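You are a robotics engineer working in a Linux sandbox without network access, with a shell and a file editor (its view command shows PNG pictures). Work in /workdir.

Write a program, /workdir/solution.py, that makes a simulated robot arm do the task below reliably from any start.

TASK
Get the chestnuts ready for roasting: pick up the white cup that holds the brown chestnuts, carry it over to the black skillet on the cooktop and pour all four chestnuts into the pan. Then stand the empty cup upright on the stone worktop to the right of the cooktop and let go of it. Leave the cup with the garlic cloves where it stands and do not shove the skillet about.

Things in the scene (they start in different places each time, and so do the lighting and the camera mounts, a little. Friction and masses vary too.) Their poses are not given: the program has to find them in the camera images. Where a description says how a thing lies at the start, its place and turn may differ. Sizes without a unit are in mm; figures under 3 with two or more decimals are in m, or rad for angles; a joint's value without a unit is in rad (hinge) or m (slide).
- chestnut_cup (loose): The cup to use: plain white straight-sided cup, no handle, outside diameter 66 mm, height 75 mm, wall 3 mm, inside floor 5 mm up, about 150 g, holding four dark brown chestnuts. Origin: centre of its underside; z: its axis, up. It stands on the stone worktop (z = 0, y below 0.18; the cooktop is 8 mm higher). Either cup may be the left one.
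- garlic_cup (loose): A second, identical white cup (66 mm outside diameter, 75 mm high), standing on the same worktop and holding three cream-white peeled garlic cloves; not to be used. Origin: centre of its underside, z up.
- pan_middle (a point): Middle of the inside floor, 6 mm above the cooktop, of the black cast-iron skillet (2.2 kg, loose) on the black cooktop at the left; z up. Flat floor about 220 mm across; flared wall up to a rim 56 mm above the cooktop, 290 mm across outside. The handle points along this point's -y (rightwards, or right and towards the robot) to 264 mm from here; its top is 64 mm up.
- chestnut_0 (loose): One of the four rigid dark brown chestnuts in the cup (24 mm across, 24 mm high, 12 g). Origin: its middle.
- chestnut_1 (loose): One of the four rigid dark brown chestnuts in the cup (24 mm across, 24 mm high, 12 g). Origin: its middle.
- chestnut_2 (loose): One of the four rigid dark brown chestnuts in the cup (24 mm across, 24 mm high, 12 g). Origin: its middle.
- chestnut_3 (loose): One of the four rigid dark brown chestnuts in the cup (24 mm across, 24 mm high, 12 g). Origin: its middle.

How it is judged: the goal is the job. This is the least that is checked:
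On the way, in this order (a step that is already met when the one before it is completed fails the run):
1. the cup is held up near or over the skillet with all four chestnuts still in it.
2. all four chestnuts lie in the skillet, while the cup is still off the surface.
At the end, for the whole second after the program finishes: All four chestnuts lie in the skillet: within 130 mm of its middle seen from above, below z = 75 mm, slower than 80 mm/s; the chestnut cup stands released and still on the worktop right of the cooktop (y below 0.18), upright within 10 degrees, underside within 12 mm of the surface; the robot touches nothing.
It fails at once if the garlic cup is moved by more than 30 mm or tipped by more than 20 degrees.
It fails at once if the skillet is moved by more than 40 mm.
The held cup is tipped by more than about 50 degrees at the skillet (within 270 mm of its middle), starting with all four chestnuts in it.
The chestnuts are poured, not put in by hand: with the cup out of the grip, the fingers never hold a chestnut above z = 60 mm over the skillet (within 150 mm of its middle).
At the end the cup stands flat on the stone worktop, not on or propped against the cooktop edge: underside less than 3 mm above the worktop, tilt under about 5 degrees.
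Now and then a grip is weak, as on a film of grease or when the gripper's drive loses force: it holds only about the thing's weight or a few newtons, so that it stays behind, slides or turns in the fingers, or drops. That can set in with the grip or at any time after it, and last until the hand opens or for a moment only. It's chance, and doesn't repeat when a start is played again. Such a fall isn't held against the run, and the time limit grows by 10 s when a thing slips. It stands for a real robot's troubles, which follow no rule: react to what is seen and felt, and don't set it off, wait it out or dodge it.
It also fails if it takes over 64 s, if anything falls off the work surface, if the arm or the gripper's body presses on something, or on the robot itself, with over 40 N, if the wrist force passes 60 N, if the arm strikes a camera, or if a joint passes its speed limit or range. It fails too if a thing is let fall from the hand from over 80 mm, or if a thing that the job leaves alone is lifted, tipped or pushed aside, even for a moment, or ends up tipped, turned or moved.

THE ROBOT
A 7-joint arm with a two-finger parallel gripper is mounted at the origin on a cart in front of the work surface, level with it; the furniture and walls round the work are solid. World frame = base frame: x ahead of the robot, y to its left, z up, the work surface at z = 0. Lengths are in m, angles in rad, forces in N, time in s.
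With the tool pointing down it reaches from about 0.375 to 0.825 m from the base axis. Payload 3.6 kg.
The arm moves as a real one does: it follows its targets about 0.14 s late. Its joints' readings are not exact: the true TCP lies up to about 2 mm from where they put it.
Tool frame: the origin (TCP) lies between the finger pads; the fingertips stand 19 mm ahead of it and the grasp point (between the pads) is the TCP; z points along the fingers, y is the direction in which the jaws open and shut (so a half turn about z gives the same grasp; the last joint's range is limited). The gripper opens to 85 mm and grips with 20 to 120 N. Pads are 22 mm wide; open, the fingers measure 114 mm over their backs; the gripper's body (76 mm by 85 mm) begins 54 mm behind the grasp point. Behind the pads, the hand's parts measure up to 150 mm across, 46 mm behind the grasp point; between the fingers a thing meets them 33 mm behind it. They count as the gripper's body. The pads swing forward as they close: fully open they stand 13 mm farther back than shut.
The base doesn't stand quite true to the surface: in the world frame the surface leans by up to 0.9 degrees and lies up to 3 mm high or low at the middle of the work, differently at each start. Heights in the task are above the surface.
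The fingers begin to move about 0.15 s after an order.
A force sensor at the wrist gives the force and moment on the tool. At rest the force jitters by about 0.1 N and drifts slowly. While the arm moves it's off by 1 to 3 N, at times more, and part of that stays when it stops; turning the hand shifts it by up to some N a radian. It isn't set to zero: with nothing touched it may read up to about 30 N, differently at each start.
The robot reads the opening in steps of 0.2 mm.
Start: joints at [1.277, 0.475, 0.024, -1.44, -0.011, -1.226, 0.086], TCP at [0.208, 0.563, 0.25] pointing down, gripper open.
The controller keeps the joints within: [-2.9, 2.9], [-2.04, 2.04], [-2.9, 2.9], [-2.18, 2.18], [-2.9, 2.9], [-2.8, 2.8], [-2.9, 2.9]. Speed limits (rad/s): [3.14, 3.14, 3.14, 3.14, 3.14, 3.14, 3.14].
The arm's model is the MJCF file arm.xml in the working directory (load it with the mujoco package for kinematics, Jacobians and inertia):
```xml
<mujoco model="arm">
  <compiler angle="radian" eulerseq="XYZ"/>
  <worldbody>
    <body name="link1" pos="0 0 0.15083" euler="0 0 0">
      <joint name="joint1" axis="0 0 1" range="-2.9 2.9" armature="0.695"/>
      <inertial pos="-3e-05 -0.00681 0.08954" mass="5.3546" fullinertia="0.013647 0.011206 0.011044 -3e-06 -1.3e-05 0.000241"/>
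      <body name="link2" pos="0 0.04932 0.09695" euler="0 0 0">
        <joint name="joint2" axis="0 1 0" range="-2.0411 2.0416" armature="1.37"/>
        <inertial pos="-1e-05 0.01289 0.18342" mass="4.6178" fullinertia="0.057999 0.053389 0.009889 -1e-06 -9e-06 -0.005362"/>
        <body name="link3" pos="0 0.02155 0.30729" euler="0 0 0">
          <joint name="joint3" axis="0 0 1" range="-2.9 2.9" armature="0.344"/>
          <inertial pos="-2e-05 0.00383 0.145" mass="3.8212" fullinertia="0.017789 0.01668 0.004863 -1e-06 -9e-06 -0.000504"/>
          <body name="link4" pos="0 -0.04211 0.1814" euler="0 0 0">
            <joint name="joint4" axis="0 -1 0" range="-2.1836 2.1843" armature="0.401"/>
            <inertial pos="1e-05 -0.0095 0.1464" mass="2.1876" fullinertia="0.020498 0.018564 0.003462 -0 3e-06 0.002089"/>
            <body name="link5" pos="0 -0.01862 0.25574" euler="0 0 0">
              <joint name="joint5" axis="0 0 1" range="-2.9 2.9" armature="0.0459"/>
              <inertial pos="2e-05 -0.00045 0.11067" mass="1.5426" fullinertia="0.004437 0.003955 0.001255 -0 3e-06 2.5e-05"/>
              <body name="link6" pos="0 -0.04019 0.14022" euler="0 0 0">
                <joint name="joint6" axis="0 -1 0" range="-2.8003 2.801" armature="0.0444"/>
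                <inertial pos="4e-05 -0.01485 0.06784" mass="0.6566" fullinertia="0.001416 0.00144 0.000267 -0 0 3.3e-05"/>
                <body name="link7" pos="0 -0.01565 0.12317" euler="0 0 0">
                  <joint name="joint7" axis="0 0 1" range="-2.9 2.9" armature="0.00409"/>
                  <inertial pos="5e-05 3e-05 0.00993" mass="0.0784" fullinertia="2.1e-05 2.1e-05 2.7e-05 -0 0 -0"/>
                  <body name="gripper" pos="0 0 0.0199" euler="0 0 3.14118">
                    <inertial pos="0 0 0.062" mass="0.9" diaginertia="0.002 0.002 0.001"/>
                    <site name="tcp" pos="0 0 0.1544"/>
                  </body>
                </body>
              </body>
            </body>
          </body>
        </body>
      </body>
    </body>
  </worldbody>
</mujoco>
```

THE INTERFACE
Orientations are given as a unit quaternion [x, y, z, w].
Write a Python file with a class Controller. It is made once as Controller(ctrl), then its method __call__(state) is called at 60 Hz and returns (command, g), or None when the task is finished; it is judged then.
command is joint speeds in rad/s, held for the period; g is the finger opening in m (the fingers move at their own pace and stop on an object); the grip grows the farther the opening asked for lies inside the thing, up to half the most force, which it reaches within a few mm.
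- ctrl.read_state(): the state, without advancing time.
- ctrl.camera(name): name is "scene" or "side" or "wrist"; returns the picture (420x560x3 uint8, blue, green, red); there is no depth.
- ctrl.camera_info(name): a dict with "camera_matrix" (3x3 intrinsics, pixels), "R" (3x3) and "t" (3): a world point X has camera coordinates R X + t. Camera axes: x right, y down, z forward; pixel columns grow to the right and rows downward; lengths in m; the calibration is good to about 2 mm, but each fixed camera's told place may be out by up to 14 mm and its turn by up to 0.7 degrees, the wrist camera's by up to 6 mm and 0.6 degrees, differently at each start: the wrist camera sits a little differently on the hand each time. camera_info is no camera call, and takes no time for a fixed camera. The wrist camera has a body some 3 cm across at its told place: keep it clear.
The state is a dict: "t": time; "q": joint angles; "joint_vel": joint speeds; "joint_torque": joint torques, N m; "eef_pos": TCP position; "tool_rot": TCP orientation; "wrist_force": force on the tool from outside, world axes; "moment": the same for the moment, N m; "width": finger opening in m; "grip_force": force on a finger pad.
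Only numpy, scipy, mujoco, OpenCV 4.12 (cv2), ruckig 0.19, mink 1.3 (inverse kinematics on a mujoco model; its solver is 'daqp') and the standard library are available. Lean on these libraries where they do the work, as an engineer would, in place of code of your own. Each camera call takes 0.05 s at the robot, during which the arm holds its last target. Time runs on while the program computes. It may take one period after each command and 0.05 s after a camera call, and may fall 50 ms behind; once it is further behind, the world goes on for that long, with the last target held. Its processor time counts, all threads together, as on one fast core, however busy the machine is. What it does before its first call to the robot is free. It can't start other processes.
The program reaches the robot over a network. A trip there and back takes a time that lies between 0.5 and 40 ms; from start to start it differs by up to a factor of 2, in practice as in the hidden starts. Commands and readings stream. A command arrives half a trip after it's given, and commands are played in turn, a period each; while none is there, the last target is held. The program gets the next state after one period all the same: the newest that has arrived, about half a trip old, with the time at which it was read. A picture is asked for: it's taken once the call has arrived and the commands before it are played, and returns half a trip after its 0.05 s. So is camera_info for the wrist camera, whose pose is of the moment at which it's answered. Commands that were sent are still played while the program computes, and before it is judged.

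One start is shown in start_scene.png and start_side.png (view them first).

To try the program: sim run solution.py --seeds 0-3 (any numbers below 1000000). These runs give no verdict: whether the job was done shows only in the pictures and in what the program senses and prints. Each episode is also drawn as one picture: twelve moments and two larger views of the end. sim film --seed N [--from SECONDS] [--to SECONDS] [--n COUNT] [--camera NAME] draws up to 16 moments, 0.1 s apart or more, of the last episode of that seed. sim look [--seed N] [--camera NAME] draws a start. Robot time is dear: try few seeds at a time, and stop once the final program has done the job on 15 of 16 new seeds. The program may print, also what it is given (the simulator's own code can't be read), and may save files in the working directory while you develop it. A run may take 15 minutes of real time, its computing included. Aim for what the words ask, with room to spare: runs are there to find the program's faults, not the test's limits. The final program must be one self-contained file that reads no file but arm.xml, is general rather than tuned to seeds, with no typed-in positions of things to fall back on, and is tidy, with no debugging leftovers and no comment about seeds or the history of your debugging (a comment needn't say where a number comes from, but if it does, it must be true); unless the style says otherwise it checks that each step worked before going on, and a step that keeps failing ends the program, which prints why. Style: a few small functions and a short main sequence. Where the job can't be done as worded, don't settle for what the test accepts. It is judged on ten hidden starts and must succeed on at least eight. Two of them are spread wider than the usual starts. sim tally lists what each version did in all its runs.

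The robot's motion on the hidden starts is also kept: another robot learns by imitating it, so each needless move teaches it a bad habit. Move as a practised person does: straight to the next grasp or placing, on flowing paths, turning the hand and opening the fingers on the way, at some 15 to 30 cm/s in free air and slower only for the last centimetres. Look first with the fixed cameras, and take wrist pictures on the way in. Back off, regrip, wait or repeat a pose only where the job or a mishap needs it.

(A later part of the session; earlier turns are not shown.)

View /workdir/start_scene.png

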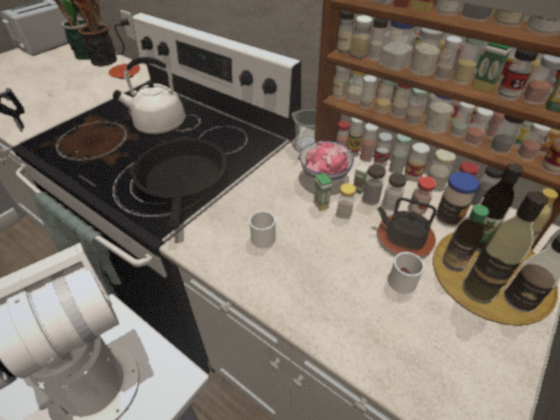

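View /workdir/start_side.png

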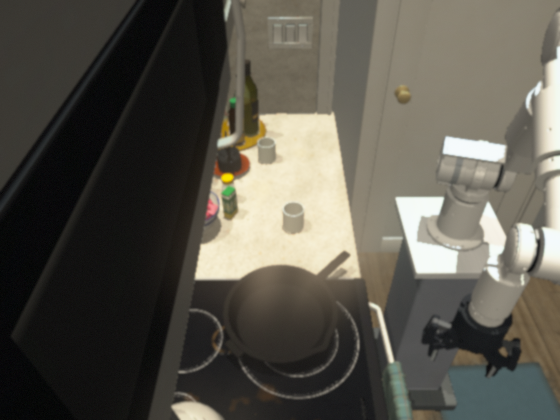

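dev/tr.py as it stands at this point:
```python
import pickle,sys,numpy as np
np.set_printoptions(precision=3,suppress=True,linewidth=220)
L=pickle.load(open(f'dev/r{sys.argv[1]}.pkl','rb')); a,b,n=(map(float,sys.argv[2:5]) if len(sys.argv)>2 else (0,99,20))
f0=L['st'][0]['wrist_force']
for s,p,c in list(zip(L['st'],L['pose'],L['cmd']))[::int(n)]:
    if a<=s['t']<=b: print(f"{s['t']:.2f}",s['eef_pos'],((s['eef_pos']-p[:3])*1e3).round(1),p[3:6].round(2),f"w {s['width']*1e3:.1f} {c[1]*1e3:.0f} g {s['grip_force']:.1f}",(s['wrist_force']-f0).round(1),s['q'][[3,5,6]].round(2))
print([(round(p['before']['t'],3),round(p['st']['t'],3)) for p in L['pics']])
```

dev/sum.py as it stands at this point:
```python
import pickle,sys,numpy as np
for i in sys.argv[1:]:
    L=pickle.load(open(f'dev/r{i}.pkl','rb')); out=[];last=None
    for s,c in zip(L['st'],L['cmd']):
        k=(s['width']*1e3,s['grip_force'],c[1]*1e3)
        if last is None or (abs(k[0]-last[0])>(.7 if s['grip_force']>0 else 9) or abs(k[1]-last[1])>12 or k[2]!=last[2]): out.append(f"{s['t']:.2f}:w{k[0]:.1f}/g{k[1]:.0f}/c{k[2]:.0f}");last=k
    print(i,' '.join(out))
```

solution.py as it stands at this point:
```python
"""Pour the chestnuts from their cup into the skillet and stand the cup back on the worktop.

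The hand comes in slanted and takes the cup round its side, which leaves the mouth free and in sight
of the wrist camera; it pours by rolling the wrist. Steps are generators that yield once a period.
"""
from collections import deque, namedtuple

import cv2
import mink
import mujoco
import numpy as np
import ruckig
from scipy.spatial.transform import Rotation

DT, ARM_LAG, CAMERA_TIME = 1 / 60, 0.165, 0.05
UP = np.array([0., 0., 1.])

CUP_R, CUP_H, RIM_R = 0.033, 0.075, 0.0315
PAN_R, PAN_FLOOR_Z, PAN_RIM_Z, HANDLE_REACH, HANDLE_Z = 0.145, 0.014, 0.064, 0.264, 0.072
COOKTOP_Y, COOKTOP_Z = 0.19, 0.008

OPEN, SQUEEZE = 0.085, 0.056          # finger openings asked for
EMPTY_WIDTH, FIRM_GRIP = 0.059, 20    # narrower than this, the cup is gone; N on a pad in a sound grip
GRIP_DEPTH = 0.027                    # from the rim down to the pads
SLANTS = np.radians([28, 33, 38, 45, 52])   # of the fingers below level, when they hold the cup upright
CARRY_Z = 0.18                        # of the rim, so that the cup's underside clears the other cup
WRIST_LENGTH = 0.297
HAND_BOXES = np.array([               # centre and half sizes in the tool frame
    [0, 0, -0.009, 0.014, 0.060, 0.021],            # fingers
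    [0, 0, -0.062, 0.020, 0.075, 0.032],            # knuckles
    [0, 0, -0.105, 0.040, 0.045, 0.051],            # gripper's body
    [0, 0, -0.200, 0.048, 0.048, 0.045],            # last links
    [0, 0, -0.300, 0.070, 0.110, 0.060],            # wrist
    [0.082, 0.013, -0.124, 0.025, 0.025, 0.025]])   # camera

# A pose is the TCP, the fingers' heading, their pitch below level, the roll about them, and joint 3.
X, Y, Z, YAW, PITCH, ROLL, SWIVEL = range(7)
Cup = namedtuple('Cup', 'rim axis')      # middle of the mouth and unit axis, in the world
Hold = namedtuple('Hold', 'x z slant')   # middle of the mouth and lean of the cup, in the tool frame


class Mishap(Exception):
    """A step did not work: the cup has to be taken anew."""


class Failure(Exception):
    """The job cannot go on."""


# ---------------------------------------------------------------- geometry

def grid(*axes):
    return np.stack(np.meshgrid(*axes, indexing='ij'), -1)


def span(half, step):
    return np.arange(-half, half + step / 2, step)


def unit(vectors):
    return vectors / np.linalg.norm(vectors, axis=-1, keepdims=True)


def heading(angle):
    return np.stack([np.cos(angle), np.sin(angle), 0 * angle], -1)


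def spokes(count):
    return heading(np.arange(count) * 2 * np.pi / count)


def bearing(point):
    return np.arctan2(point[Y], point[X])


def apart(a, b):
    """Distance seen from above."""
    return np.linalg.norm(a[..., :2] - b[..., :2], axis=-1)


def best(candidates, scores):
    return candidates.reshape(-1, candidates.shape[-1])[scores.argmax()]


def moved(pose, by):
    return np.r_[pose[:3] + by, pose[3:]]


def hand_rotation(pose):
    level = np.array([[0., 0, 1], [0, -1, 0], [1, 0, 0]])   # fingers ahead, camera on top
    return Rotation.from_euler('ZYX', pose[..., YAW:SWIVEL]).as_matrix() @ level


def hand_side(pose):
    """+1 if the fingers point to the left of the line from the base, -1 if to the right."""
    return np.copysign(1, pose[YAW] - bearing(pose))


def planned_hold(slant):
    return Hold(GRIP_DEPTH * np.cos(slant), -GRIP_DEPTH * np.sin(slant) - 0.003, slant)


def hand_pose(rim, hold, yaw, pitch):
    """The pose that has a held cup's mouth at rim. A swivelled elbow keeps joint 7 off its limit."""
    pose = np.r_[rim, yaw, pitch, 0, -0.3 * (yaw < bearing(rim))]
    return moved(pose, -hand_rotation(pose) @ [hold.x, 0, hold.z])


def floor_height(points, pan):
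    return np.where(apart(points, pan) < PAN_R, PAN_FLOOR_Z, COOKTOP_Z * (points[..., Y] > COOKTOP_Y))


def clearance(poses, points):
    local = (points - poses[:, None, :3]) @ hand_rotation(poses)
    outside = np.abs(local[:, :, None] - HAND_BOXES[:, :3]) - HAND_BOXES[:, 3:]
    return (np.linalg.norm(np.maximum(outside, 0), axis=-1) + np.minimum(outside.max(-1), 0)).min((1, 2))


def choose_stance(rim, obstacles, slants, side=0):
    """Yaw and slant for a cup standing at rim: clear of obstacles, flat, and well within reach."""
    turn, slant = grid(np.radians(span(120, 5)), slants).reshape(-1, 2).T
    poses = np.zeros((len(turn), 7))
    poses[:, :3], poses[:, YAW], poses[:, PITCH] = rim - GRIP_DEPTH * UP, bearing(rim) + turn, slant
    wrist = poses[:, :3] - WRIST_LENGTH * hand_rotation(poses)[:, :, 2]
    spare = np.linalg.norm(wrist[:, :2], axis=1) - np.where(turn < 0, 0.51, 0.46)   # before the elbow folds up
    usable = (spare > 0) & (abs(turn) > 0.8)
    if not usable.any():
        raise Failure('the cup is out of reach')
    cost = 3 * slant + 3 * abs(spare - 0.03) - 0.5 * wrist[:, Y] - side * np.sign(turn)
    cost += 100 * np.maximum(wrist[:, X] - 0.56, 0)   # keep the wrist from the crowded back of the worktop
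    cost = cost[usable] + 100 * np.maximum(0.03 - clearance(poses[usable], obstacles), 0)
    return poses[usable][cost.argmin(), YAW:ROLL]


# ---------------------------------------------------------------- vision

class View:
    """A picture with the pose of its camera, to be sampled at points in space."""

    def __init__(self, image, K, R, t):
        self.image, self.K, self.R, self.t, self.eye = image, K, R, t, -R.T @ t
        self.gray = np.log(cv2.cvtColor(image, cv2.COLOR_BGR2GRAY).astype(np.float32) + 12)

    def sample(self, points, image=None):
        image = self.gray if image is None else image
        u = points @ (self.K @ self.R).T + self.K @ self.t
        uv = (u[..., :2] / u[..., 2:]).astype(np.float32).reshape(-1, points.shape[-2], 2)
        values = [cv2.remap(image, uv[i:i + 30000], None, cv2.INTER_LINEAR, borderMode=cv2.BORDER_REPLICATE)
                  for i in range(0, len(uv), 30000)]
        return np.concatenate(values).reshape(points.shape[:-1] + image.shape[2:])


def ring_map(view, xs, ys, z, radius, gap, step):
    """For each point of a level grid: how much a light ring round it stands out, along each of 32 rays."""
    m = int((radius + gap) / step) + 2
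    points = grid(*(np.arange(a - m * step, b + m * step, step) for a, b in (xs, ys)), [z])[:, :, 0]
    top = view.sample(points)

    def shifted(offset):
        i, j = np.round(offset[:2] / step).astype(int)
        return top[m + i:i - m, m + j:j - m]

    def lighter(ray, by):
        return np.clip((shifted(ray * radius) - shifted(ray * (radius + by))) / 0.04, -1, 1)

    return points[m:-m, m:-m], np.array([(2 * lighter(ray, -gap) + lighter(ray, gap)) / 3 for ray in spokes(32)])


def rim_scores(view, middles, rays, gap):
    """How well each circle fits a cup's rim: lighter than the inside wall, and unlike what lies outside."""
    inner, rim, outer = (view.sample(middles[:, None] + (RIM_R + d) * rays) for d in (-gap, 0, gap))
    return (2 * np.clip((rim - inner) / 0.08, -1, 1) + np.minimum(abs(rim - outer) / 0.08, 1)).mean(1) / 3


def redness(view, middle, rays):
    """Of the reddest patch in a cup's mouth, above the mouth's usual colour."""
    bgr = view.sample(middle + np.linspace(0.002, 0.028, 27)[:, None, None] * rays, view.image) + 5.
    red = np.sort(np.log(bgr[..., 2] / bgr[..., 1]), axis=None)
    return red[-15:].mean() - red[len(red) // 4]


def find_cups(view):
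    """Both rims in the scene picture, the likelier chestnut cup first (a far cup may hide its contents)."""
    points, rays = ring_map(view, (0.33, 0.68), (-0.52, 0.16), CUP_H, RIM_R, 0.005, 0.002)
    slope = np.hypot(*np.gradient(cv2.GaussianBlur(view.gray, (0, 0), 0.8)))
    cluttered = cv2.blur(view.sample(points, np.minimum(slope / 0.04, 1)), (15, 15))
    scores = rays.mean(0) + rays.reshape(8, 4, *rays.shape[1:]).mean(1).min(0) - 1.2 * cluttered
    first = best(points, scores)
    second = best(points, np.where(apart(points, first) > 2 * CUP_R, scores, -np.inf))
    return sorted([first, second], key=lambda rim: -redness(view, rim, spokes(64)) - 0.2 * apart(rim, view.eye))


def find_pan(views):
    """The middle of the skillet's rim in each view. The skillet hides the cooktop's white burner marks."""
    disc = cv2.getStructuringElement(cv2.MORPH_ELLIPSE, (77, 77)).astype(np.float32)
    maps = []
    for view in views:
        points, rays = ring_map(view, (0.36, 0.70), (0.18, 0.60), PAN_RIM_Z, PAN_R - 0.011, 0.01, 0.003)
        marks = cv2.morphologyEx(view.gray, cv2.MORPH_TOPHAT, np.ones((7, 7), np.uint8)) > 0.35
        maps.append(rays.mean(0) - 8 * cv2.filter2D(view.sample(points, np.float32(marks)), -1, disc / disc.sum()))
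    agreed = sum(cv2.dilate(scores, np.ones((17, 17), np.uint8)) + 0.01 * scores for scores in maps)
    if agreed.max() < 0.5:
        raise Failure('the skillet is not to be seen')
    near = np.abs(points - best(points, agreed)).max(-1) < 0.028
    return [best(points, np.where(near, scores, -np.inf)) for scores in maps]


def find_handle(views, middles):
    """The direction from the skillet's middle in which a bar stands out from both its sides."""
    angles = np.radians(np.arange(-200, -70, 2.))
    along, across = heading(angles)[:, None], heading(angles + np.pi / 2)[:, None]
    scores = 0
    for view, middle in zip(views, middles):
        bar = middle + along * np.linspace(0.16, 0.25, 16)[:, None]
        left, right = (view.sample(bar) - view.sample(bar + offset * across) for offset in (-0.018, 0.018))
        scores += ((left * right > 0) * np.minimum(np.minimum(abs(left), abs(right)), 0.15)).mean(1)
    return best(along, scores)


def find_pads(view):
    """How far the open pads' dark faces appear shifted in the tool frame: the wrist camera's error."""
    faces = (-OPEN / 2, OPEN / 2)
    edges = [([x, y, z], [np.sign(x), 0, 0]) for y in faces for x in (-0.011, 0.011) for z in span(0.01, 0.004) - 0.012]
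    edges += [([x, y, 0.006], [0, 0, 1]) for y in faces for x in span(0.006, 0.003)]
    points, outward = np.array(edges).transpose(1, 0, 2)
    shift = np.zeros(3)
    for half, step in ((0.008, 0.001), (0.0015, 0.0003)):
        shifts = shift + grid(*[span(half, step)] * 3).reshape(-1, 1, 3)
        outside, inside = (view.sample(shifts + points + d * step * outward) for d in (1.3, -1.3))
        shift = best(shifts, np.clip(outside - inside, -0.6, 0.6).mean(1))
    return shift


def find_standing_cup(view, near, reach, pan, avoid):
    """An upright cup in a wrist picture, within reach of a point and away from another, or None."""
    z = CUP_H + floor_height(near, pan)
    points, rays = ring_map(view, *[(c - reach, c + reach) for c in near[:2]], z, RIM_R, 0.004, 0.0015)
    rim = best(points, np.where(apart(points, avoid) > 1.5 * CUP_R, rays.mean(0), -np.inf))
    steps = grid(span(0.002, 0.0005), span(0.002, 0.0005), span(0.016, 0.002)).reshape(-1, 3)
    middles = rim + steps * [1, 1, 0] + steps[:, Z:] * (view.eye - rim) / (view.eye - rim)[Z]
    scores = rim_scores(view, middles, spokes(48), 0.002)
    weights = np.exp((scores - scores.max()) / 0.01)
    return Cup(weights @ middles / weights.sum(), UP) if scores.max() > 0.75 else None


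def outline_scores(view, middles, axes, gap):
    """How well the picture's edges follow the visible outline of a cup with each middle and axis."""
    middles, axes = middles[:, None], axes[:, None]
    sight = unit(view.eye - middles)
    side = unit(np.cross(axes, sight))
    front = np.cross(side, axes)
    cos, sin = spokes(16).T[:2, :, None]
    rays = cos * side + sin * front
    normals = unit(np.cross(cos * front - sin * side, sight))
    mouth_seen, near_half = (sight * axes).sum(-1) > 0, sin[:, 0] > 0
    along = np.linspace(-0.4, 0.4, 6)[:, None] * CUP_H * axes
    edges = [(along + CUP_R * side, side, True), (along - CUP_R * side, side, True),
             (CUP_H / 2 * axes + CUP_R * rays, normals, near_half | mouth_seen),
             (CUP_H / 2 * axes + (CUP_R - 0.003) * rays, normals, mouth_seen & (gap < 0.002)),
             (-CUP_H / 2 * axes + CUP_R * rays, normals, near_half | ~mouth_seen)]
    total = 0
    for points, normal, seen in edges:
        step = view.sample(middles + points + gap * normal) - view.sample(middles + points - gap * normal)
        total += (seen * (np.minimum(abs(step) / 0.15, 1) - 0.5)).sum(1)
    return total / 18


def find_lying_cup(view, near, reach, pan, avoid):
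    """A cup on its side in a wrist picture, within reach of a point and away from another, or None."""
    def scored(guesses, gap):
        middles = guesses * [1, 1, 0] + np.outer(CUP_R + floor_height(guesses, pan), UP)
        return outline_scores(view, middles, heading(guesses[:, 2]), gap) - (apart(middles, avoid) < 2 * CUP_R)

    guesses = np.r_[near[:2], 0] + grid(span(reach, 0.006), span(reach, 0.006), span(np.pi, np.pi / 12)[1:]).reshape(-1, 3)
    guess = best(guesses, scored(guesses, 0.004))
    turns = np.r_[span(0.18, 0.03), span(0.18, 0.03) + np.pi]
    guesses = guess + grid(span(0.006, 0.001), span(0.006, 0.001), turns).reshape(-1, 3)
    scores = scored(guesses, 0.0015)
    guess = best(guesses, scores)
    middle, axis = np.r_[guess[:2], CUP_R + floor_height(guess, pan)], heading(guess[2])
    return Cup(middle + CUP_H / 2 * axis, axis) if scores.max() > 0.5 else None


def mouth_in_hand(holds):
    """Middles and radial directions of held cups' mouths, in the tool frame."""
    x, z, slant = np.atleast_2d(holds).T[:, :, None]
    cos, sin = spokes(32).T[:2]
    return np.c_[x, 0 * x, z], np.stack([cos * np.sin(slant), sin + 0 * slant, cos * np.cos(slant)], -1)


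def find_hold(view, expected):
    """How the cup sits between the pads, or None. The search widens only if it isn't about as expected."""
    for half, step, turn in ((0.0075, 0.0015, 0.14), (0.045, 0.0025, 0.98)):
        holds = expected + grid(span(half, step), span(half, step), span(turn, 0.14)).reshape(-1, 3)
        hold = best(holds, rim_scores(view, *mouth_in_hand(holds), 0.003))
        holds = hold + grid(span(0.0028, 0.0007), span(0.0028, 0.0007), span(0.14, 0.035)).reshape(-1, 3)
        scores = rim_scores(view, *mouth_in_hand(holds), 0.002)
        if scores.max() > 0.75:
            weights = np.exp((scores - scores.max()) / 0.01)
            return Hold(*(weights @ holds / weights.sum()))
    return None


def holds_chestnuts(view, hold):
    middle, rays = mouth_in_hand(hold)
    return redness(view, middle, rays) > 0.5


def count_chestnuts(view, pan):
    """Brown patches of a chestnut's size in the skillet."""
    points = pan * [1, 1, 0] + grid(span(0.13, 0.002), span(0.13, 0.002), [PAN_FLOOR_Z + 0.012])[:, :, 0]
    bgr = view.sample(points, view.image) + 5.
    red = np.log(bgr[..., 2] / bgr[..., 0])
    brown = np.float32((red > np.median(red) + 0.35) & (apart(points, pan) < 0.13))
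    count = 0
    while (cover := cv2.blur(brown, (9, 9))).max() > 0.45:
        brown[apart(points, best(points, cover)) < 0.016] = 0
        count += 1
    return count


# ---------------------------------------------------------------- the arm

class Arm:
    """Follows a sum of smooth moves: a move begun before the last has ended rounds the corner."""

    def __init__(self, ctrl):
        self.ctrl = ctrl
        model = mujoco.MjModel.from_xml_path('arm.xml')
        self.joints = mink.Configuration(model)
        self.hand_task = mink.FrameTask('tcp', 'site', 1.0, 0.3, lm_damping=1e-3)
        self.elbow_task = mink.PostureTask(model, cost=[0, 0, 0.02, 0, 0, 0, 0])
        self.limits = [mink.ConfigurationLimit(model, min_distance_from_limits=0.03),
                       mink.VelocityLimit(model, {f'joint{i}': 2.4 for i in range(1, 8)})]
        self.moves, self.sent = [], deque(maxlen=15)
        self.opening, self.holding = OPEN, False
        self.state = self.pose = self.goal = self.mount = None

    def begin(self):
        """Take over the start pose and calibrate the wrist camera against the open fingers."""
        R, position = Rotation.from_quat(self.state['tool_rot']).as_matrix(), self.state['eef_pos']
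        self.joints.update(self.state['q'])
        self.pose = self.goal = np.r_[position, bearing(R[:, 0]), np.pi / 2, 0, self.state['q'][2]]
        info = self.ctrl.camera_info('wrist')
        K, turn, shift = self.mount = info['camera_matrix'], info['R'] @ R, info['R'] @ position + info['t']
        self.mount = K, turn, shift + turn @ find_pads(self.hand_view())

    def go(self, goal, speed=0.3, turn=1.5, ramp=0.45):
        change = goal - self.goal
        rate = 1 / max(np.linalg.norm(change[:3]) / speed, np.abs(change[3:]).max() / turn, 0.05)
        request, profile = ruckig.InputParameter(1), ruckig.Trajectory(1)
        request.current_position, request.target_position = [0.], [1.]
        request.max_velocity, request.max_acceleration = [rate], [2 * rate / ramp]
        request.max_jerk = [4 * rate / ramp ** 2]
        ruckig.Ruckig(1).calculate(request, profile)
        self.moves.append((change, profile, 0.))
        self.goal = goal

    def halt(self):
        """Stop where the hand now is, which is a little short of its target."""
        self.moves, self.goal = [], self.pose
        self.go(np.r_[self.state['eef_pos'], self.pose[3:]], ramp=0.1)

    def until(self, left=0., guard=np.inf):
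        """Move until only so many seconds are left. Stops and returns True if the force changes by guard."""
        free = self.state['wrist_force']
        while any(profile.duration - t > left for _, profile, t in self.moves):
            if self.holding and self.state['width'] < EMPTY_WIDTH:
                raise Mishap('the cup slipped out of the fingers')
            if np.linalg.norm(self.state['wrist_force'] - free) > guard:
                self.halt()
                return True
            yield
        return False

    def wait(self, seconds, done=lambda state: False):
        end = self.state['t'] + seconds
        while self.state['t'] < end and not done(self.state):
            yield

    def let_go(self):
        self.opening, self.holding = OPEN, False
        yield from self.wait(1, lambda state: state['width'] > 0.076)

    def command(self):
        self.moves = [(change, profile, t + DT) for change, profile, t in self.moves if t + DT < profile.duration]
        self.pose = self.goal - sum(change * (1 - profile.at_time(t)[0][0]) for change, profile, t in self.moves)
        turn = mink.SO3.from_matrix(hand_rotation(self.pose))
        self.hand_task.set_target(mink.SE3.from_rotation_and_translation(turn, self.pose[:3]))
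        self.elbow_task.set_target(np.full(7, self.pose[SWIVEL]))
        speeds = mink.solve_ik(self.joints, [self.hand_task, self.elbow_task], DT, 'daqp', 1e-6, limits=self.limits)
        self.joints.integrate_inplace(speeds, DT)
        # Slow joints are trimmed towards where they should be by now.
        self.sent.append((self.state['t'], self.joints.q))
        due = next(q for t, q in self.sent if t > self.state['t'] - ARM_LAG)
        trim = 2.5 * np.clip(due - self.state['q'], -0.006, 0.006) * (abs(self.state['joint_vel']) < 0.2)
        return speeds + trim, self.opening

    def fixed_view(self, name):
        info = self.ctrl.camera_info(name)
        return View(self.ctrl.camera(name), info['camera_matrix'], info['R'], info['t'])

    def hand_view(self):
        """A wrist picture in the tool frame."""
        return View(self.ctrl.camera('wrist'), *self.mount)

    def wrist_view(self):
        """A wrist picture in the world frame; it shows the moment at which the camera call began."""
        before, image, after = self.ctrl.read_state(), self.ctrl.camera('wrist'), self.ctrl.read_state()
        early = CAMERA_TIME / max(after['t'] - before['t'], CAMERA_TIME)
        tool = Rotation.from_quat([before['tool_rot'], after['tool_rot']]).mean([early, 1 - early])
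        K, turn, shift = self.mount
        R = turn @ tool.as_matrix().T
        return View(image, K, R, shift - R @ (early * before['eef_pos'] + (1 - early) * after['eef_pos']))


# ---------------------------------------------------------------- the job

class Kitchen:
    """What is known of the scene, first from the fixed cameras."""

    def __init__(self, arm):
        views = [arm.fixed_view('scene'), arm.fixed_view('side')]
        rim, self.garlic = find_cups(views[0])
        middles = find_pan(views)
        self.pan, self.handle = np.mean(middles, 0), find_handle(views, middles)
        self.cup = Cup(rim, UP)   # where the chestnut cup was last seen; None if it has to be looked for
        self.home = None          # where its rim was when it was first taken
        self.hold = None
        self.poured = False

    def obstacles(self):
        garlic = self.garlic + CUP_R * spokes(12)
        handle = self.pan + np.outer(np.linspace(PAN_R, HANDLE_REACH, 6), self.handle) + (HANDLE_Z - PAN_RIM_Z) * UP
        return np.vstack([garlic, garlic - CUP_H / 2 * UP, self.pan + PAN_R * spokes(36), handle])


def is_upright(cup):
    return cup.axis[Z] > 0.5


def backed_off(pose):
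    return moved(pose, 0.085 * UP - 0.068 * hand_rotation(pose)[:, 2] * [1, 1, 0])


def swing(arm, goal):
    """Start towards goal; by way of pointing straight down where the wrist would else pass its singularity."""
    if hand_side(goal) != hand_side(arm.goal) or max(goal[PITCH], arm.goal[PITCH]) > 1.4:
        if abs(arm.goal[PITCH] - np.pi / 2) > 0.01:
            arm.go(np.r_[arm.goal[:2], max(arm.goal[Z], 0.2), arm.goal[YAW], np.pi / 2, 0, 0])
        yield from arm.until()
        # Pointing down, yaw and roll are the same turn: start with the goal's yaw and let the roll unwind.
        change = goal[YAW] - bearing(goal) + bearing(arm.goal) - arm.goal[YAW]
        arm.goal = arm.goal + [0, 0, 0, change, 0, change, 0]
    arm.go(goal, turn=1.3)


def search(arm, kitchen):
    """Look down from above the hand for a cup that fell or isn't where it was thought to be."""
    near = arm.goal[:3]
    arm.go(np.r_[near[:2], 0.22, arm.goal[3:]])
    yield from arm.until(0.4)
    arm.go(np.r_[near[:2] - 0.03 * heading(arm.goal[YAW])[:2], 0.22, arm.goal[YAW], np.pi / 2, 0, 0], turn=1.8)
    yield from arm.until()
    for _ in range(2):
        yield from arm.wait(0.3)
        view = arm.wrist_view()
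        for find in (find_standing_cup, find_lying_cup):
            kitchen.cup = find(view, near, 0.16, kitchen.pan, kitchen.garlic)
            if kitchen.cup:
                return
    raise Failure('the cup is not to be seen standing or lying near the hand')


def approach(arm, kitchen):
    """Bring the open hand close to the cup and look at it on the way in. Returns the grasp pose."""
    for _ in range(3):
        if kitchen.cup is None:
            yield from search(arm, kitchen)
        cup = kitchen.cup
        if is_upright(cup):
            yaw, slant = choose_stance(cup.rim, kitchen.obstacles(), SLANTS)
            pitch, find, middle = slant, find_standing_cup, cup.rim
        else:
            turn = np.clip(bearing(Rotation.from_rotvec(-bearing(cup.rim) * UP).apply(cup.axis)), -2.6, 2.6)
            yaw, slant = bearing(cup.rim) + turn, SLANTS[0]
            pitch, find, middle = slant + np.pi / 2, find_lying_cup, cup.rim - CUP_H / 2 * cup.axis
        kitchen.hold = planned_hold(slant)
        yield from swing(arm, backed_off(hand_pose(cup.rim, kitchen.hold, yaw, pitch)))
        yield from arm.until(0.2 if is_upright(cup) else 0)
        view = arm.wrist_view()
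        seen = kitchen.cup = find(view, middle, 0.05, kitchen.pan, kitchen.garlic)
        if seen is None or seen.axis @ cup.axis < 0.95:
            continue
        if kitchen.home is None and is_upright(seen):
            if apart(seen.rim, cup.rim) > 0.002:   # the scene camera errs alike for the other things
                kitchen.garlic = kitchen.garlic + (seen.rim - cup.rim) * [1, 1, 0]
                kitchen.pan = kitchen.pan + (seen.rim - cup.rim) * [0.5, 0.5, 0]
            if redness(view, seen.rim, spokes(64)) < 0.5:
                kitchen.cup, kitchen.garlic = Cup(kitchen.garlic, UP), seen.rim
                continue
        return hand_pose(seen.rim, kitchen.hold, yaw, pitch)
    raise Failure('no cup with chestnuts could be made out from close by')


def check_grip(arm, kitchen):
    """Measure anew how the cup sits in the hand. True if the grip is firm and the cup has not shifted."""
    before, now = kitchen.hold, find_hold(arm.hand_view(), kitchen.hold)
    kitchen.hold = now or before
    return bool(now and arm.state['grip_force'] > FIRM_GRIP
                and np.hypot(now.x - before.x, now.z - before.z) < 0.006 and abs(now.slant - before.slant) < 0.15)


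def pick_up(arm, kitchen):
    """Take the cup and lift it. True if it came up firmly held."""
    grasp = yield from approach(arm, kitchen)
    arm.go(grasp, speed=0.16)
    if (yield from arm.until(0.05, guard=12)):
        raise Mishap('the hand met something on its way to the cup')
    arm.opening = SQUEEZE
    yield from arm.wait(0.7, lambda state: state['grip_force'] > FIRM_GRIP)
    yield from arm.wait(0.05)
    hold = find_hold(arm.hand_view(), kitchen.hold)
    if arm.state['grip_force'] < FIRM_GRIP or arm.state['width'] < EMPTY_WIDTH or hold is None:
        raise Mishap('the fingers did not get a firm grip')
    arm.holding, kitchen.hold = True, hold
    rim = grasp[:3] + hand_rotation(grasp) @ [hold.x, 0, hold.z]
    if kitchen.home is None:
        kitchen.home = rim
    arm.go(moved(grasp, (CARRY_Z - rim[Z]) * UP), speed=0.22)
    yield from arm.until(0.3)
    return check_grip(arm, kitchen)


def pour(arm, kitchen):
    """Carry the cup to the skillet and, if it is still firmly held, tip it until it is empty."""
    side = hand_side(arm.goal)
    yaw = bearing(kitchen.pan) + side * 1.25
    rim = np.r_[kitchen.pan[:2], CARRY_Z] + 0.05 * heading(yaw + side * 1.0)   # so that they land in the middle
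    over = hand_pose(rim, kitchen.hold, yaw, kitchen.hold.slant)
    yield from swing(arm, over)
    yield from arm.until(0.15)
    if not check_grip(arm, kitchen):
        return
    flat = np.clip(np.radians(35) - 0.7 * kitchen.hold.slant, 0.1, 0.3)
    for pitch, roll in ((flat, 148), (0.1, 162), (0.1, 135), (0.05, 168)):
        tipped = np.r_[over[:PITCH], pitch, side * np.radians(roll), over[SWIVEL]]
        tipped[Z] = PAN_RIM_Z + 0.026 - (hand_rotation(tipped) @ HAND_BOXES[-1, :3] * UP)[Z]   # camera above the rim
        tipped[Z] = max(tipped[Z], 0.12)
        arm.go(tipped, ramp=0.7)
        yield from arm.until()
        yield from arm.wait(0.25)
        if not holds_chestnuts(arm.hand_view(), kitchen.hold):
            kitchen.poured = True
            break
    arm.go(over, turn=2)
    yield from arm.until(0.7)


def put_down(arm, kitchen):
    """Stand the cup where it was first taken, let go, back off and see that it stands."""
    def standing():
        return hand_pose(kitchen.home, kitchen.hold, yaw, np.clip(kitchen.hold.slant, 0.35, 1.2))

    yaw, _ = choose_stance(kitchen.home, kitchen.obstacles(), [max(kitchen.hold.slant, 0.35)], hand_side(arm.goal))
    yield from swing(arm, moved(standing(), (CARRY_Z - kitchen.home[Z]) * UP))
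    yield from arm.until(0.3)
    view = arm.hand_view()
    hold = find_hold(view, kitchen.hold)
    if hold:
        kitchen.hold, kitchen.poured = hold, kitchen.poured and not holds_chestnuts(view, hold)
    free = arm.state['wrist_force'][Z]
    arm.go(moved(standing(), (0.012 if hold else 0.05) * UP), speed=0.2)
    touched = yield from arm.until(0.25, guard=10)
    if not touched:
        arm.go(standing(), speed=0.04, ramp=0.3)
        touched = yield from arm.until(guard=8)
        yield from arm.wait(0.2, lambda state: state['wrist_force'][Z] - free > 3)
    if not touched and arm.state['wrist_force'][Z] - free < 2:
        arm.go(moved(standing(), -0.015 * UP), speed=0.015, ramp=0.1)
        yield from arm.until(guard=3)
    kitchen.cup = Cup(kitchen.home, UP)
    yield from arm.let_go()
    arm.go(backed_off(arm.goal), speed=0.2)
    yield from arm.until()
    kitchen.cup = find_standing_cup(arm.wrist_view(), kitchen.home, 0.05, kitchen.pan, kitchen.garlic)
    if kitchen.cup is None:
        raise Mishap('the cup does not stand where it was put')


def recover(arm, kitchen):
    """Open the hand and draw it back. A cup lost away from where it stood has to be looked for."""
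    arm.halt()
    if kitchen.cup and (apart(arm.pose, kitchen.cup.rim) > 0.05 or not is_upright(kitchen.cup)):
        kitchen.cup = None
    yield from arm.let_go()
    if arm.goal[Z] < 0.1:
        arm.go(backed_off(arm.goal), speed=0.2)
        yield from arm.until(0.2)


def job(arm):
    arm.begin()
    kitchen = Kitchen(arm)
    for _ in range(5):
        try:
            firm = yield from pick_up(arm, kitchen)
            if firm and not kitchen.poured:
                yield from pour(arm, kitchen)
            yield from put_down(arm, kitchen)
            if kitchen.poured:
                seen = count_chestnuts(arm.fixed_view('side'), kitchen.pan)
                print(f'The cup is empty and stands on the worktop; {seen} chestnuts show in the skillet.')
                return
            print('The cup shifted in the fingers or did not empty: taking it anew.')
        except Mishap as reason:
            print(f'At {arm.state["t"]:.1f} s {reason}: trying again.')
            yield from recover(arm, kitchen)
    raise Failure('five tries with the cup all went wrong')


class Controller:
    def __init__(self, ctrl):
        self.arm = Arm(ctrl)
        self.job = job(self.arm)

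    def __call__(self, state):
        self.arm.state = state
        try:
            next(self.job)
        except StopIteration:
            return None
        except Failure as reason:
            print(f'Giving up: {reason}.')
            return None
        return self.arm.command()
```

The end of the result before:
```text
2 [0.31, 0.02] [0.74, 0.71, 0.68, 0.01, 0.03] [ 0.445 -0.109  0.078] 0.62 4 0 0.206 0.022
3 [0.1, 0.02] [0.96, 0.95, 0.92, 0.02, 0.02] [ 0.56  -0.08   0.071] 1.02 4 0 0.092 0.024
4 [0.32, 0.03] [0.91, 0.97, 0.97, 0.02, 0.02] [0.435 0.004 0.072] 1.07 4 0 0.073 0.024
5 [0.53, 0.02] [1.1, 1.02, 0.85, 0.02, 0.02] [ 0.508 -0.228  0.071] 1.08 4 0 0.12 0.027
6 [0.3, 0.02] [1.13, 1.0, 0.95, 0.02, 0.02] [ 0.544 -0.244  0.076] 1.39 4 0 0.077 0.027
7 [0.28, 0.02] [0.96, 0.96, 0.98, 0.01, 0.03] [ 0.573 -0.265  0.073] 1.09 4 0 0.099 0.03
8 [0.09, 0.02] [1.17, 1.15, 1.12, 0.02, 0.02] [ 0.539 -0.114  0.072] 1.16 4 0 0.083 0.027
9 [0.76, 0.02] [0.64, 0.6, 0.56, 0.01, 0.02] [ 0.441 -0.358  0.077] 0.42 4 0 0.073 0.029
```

```bash
cd /workdir; python - <<'E'
s=open('solution.py').read()
s=s.replace('''            if apart(seen.rim, cup.rim) > 0.002:   # the scene camera errs alike for the other things
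                kitchen.garlic = kitchen.garlic + (seen.rim - cup.rim) * [1, 1, 0]
                kitchen.pan = kitchen.pan + (seen.rim - cup.rim) * [0.5, 0.5, 0]
''','''            error = (seen.rim - cup.rim) * [1, 1, 0]   # the scene camera's; the skillet was seen by two cameras
            kitchen.garlic, kitchen.pan = kitchen.garlic + error, kitchen.pan + error / 2
''').replace("spokes(64)) < 0.5","spokes(64)) < BROWN").replace("rays) > 0.5","rays) > BROWN").replace("WRIST_LENGTH = 0.297","BROWN = 0.22                          # redness that only chestnuts give a cup's mouth in a wrist picture\nWRIST_LENGTH = 0.297")
open('solution.py','w').write(s)
E
cat > dev/fault.py <<'E'

_Logged=Controller
_fl=find_lying_cup;_fs=find_standing_cup;_fh=find_hold
def find_lying_cup(*a): r=_fl(*a); print('  lying',r); return r
def find_standing_cup(*a): r=_fs(*a); print('  standing',r and r.rim); return r
def find_hold(*a): r=_fh(*a); print('  hold',r and np.array(r)*[1e3,1e3,57.3]); return r
class Controller(_Logged):
    def __init__(s,c):
        super().__init__(c); s.f=None; s.t0=None; s.tipped=False
        for n in sorted(_os.listdir('/workdir/dev/q')):
            try: _os.rename('/workdir/dev/q/'+n,'/workdir/dev/claimed'); s.f=n.split('_')[1:]; break
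            except OSError: pass
        print('FAULT',s.f)
        if s.f and s.f[0]=='swap':
            f=find_cups; globals()['find_cups']=lambda v:f(v)[::-1]; s.f=None
    def hook(s,st,r):
        if not s.f: return r
        kind,val,opening,dur=s.f[0],*map(float,s.f[1:]); p=s.arm.pose
        s.tipped|=s.arm.holding and abs(p[ROLL])>2.3
        if s.t0 is None and s.arm.holding and dict(z=p[Z]>val,y=p[Y]>val,roll=abs(p[ROLL])>val,unroll=s.tipped and abs(p[ROLL])<val,back=s.tipped and p[Y]<val)[kind]:
            s.t0=st['t']; s.w=st['width']; print('fault at',s.t0)
        if s.t0 is not None and st['t']<s.t0+dur:
            if r[1]==OPEN: s.f=None
            else: return r[0],s.w+opening/1e3
        return r
E
cat > dev/f.sh <<'E'
seeds=$1; shift; rm -rf dev/q; mkdir dev/q; i=0; for f in "$@"; do touch dev/q/${i}_$f; i=$((i+1)); done
cat solution.py dev/log.py dev/fault.py > dev/runf.py; sim run dev/runf.py --seeds $seeds
E
bash dev/f.sh 10-13 z_0_3_0.8 y_0.05_3_0.4 roll_2.2_3_0.4 swap
```

```text
seed 10: ran (39.48 s, 0.21 s of it while the program computed)
  peaks (forces smoothed over 0.04 s; joint_speed as a share of its limit): {'wrist_N': 7.57, 'joint_speed': 0.57}
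  printed:
    FAULT ['z', '0', '3', '0.8']
      standing [ 0.4707 -0.0794  0.063 ]
      hold [ 24.8311 -12.1591  30.8632]
    fault at 4.1583
      hold None
    At 5.3 s the cup slipped out of the fingers: trying again.
      standing [ 0.4677 -0.0802  0.0637]
      hold [ 23.4957 -10.7945  31.315 ]
      hold [ 23.0009 -10.2889  32.3752]
      hold [ 23.0753 -10.4987  31.9288]
      hold [21.0386 -8.4667 37.1696]
      standing None
    At 18.3 s the cup does not stand where it was put: trying again.
      standing [ 0.4727 -0.0651  0.0648]
      standing None
      standing [ 0.4715 -0.0652  0.0654]
      standing [ 0.4708 -0.0771  0.0637]
      hold [ 24.8555 -10.6917  31.6395]
      hold [24.2464 -9.8212 32.3836]
      hold [24.1955 -9.7678 32.248 ]
      standing None
    At 29.3 s the cup does not stand where it was put: trying again.
      standing [ 0.4723 -0.0628  0.0651]
      standing None
      standing [ 0.4719 -0.0629  0.0652]
      standing None
      standing [ 0.4719 -0.0629  0.0654]
      standing None
    Giving up: no cup with chestnuts could be made out from close by.
    log 13
seed 11: ran (29.72 s, 0.71 s of it while the program computed)
  peaks (forces smoothed over 0.04 s; joint_speed as a share of its limit): {'wrist_N': 6.38, 'joint_speed': 0.65}
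  printed:
    FAULT ['y', '0.05', '3', '0.4']
      standing [ 0.5308 -0.006   0.0668]
      hold [ 29.7791 -15.1256  27.8098]
      hold [ 29.3612 -14.7626  28.2645]
    fault at 5.475
    At 6.1 s the cup slipped out of the fingers: trying again.
      standing None
      lying Cup(rim=array([0.6088, 0.0347, 0.033 ]), axis=array([-0.928 , -0.3726, -0.    ]))
      lying None
      standing [0.5028 0.1002 0.0696]
      standing [0.5048 0.1009 0.0692]
      hold [ 25.7249 -16.8958  27.3226]
      hold [ 25.6762 -17.0578  26.9346]
      hold [ 25.6426 -17.1105  27.5145]
      hold [ 25.5312 -16.9722  27.6421]
      standing [ 0.5323 -0.0044  0.0714]
    The cup is empty and stands on the worktop; 3 chestnuts show in the skillet.
    log 12
seed 12: ran (31.78 s, 2.59 s of it while the program computed)
  peaks (forces smoothed over 0.04 s; joint_speed as a share of its limit): {'wrist_N': 27.49, 'joint_speed': 0.45}
  printed:
    FAULT ['roll', '2.2', '3', '0.4']
      standing [ 0.5947 -0.2277  0.0772]
      hold [ 25.3346 -15.9482  27.8844]
      hold [ 25.3694 -15.9818  27.6753]
      hold [ 25.0937 -15.703   29.2298]
    fault at 9.5583
    At 10.4 s the cup slipped out of the fingers: trying again.
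      standing None
      lying Cup(rim=array([0.5696, 0.3487, 0.047 ]), axis=array([-0.4276,  0.904 ,  0.    ]))
      lying Cup(rim=array([0.5716, 0.3506, 0.047 ]), axis=array([-0.3726,  0.928 ,  0.    ]))
    At 15.9 s the hand met something on its way to the cup: trying again.
      standing None
      lying Cup(rim=array([0.5729, 0.3501, 0.047 ]), axis=array([-0.3726,  0.928 ,  0.    ]))
      lying Cup(rim=array([0.574 , 0.3515, 0.047 ]), axis=array([-0.3446,  0.9388,  0.    ]))
    At 20.4 s the hand met something on its way to the cup: trying again.
      standing None
      lying Cup(rim=array([0.5754, 0.35  , 0.047 ]), axis=array([-0.3726,  0.928 ,  0.    ]))
      lying Cup(rim=array([0.5754, 0.3515, 0.047 ]), axis=array([-0.3446,  0.9388,  0.    ]))
    At 25.1 s the hand met something on its way to the cup: trying again.
      standing None
      lying Cup(rim=array([0.5772, 0.3503, 0.047 ]), axis=array([-0.3446,  0.9388,  0.    ]))
      lying Cup(rim=array([0.5782, 0.3506, 0.047 ]), axis=array([-0.3163,  0.9487,  0.    ]))
    At 29.6 s the hand met something on its way to the cup: trying again.
    Giving up: five tries with the cup all went wrong.
    log 11
seed 13: ran (20.49 s)
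  peaks (forces smoothed over 0.04 s; joint_speed as a share of its limit): {'wrist_N': 7.72, 'joint_speed': 0.85}
  printed:
    FAULT ['swap']
      standing [ 0.5617 -0.2809  0.0744]
      standing [ 0.5298 -0.1404  0.0738]
      hold [ 25.2003 -14.6018  28.0715]
      hold [ 25.0715 -14.6394  28.0897]
      hold [ 25.1956 -14.7804  27.702 ]
      hold [ 23.1643 -13.1215  32.6867]
      standing [ 0.5301 -0.1371  0.0753]
    The cup is empty and stands on the worktop; 4 chestnuts show in the skillet.
    log 10
seed 10 drawn, picture: /workdir/pics/film_26_10.png
seed 11 drawn, picture: /workdir/pics/film_26_11.png
seed 12 drawn, picture: /workdir/pics/film_26_12.png
seed 13 drawn, picture: /workdir/pics/film_26_13.png
4 run
```

```bash
cd /workdir; cat > dev/show3.py <<'E'
import pickle,sys,cv2,numpy as np
ims=[]
for a in sys.argv[1:]:
    i,ks=a.split(':'); P=pickle.load(open(f'dev/r{i}.pkl','rb'))['pics']
    for k in map(int,ks.split(',')):
        p=P[k]; im=p['im'].copy(); cv2.putText(im,f"{i}:{k} {p['st']['t']:.2f}",(5,20),0,.6,(0,0,255),2); ims.append(im)
n=4
while len(ims)%n: ims.append(ims[0]*0)
o=np.vstack([np.hstack(ims[i:i+n]) for i in range(0,len(ims),n)])
cv2.imwrite('dev/t.png',cv2.resize(o,None,fx=.85,fy=.85,interpolation=cv2.INTER_AREA))
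E
python dev/show3.py 13:3,5,11,12,13,14,15,16 12:6,7,8,9,10,-1 11:7,8,9,-1,-2;python dev/tr.py 11 14 16.5 6
```

View /workdir/dev/t.png

```text
14.07 [0.494 0.278 0.219] [ 2.6 -0.8 -0.9] [1.97 1.57 0.23] w 85.0 85 g 0.0 [-0.2  0.1  0.3] [-1.58 -1.12 -1.14]
14.17 [0.494 0.278 0.219] [ 0.6 -2.1  1.2] [1.97 1.58 0.23] w 85.0 85 g 0.0 [-0.5  0.   0.3] [-1.58 -1.12 -1.14]
14.27 [0.495 0.279 0.218] [-5.5 -7.6  8.1] [1.98 1.62 0.21] w 85.0 85 g 0.0 [-0.2 -0.7  0.5] [-1.58 -1.12 -1.14]
14.37 [0.499 0.283 0.213] [-14.1 -15.9  18.3] [1.98 1.71 0.17] w 85.0 85 g 0.0 [-0.9 -1.8  0.9] [-1.57 -1.12 -1.12]
14.47 [0.508 0.292 0.202] [-20.4 -22.3  25.9] [1.99 1.81 0.12] w 85.0 85 g 0.0 [-0.4 -0.1  1.7] [-1.55 -1.12 -1.09]
14.57 [0.522 0.305 0.185] [-22.4 -24.2  28.2] [2.   1.91 0.07] w 85.0 85 g 0.0 [ 0.2 -0.6  0.3] [-1.52 -1.12 -1.06]
14.67 [0.538 0.321 0.166] [-19.8 -20.8  25. ] [2.01 2.   0.03] w 85.0 85 g 0.0 [-0.5  1.  -1. ] [-1.47 -1.14 -1.02]
14.77 [0.552 0.336 0.148] [-14.  -13.4  16.2] [2.01 2.04 0.01] w 85.0 85 g 0.0 [-0.3  0.3 -0.4] [-1.42 -1.17 -1.  ]
14.87 [0.559 0.349 0.135] [-8.5 -2.7  5.9] [2.01 2.06 0.  ] w 85.0 85 g 0.0 [-0.4  0.4 -0.1] [-1.38 -1.19 -0.98]
15.09 [0.566 0.355 0.129] [-1.8  3.3 -0.8] [2.01 2.06 0.  ] w 85.0 85 g 0.0 [-0.4 -0.3  0.1] [-1.35 -1.22 -0.98]
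15.19 [0.568 0.353 0.129] [-0.3  1.7  0.8] [2.01 2.06 0.  ] w 85.0 85 g 0.0 [-0.6  0.1 -0.1] [-1.35 -1.22 -0.98]
15.29 [0.57  0.35  0.129] [0.7 0.2 5.6] [2.01 2.06 0.  ] w 85.0 85 g 0.0 [-0.2 -0.2  0.1] [-1.35 -1.22 -0.98]
15.39 [0.573 0.347 0.127] [ 1.7  0.8 14.4] [2.01 2.06 0.  ] w 85.0 85 g 0.0 [ 0.8 -0.2  1. ] [-1.35 -1.21 -0.98]
15.49 [0.573 0.346 0.118] [-0.6  4.4 20.3] [2.01 2.06 0.  ] w 85.0 85 g 0.0 [-0.5  0.7  0.7] [-1.36 -1.2  -0.97]
15.59 [0.574 0.343 0.105] [-2.9  6.2 22.2] [2.01 2.06 0.  ] w 85.0 85 g 0.0 [-0.2  0.7  0.2] [-1.37 -1.17 -0.96]
15.69 [0.575 0.339 0.091] [-4.1  6.7 22.4] [2.01 2.06 0.  ] w 85.0 85 g 0.0 [-0.7 -0.2  0.5] [-1.39 -1.15 -0.96]
15.79 [0.578 0.334 0.076] [-4.1  5.7 20.3] [2.01 2.06 0.  ] w 85.0 85 g 0.0 [ 0.2 -0.  -0.1] [-1.4  -1.12 -0.95]
15.89 [0.58  0.33  0.062] [-3.3  3.9 14.6] [2.01 2.06 0.  ] w 85.0 85 g 0.0 [-0.3  0.1 -0.1] [-1.41 -1.09 -0.94]
15.99 [0.582 0.327 0.056] [ 0.3 -0.8  3.1] [2.01 2.06 0.  ] w 85.0 85 g 11.9 [-9.9 -3.3 26.8] [-1.42 -1.09 -0.93]
16.09 [0.583 0.326 0.056] [ 2.9 -3.4 -5.6] [2.01 2.06 0.  ] w 85.0 85 g 9.5 [-7.2 -0.9 23.3] [-1.42 -1.08 -0.93]
16.19 [0.58  0.327 0.055] [  1.9  -6.3 -17.1] [2.01 2.06 0.  ] w 85.0 85 g 2.8 [-4.  -0.3  4.9] [-1.42 -1.08 -0.93]
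16.29 [0.578 0.326 0.059] [  1.7 -12.8 -28.9] [2.01 2.06 0.  ] w 85.0 85 g 0.0 [-0.5 -1.4 -1. ] [-1.42 -1.1  -0.94]
16.39 [0.576 0.333 0.074] [  2.7 -12.  -32.3] [2.01 2.06 0.  ] w 85.0 85 g 0.0 [ 0.4  0.3 -0.2] [-1.4  -1.12 -0.95]
16.49 [0.573 0.341 0.094] [  3.5  -9.7 -30.2] [2.01 2.06 0.  ] w 85.0 85 g 0.0 [-0.2  0.1  0.4] [-1.38 -1.16 -0.96]
[(0.0, 0.05), (0.05, 0.1), (0.1, 0.15), (3.383, 3.433), (4.85, 4.9), (5.517, 5.567), (7.683, 7.742), (10.425, 10.475), (13.375, 13.425), (14.95, 15.0), (18.058, 18.108), (19.433, 19.483), (22.558, 22.608), (24.125, 24.175), (27.242, 27.292), (28.683, 28.733), (30.317, 30.367), (30.367, 30.417)]
```

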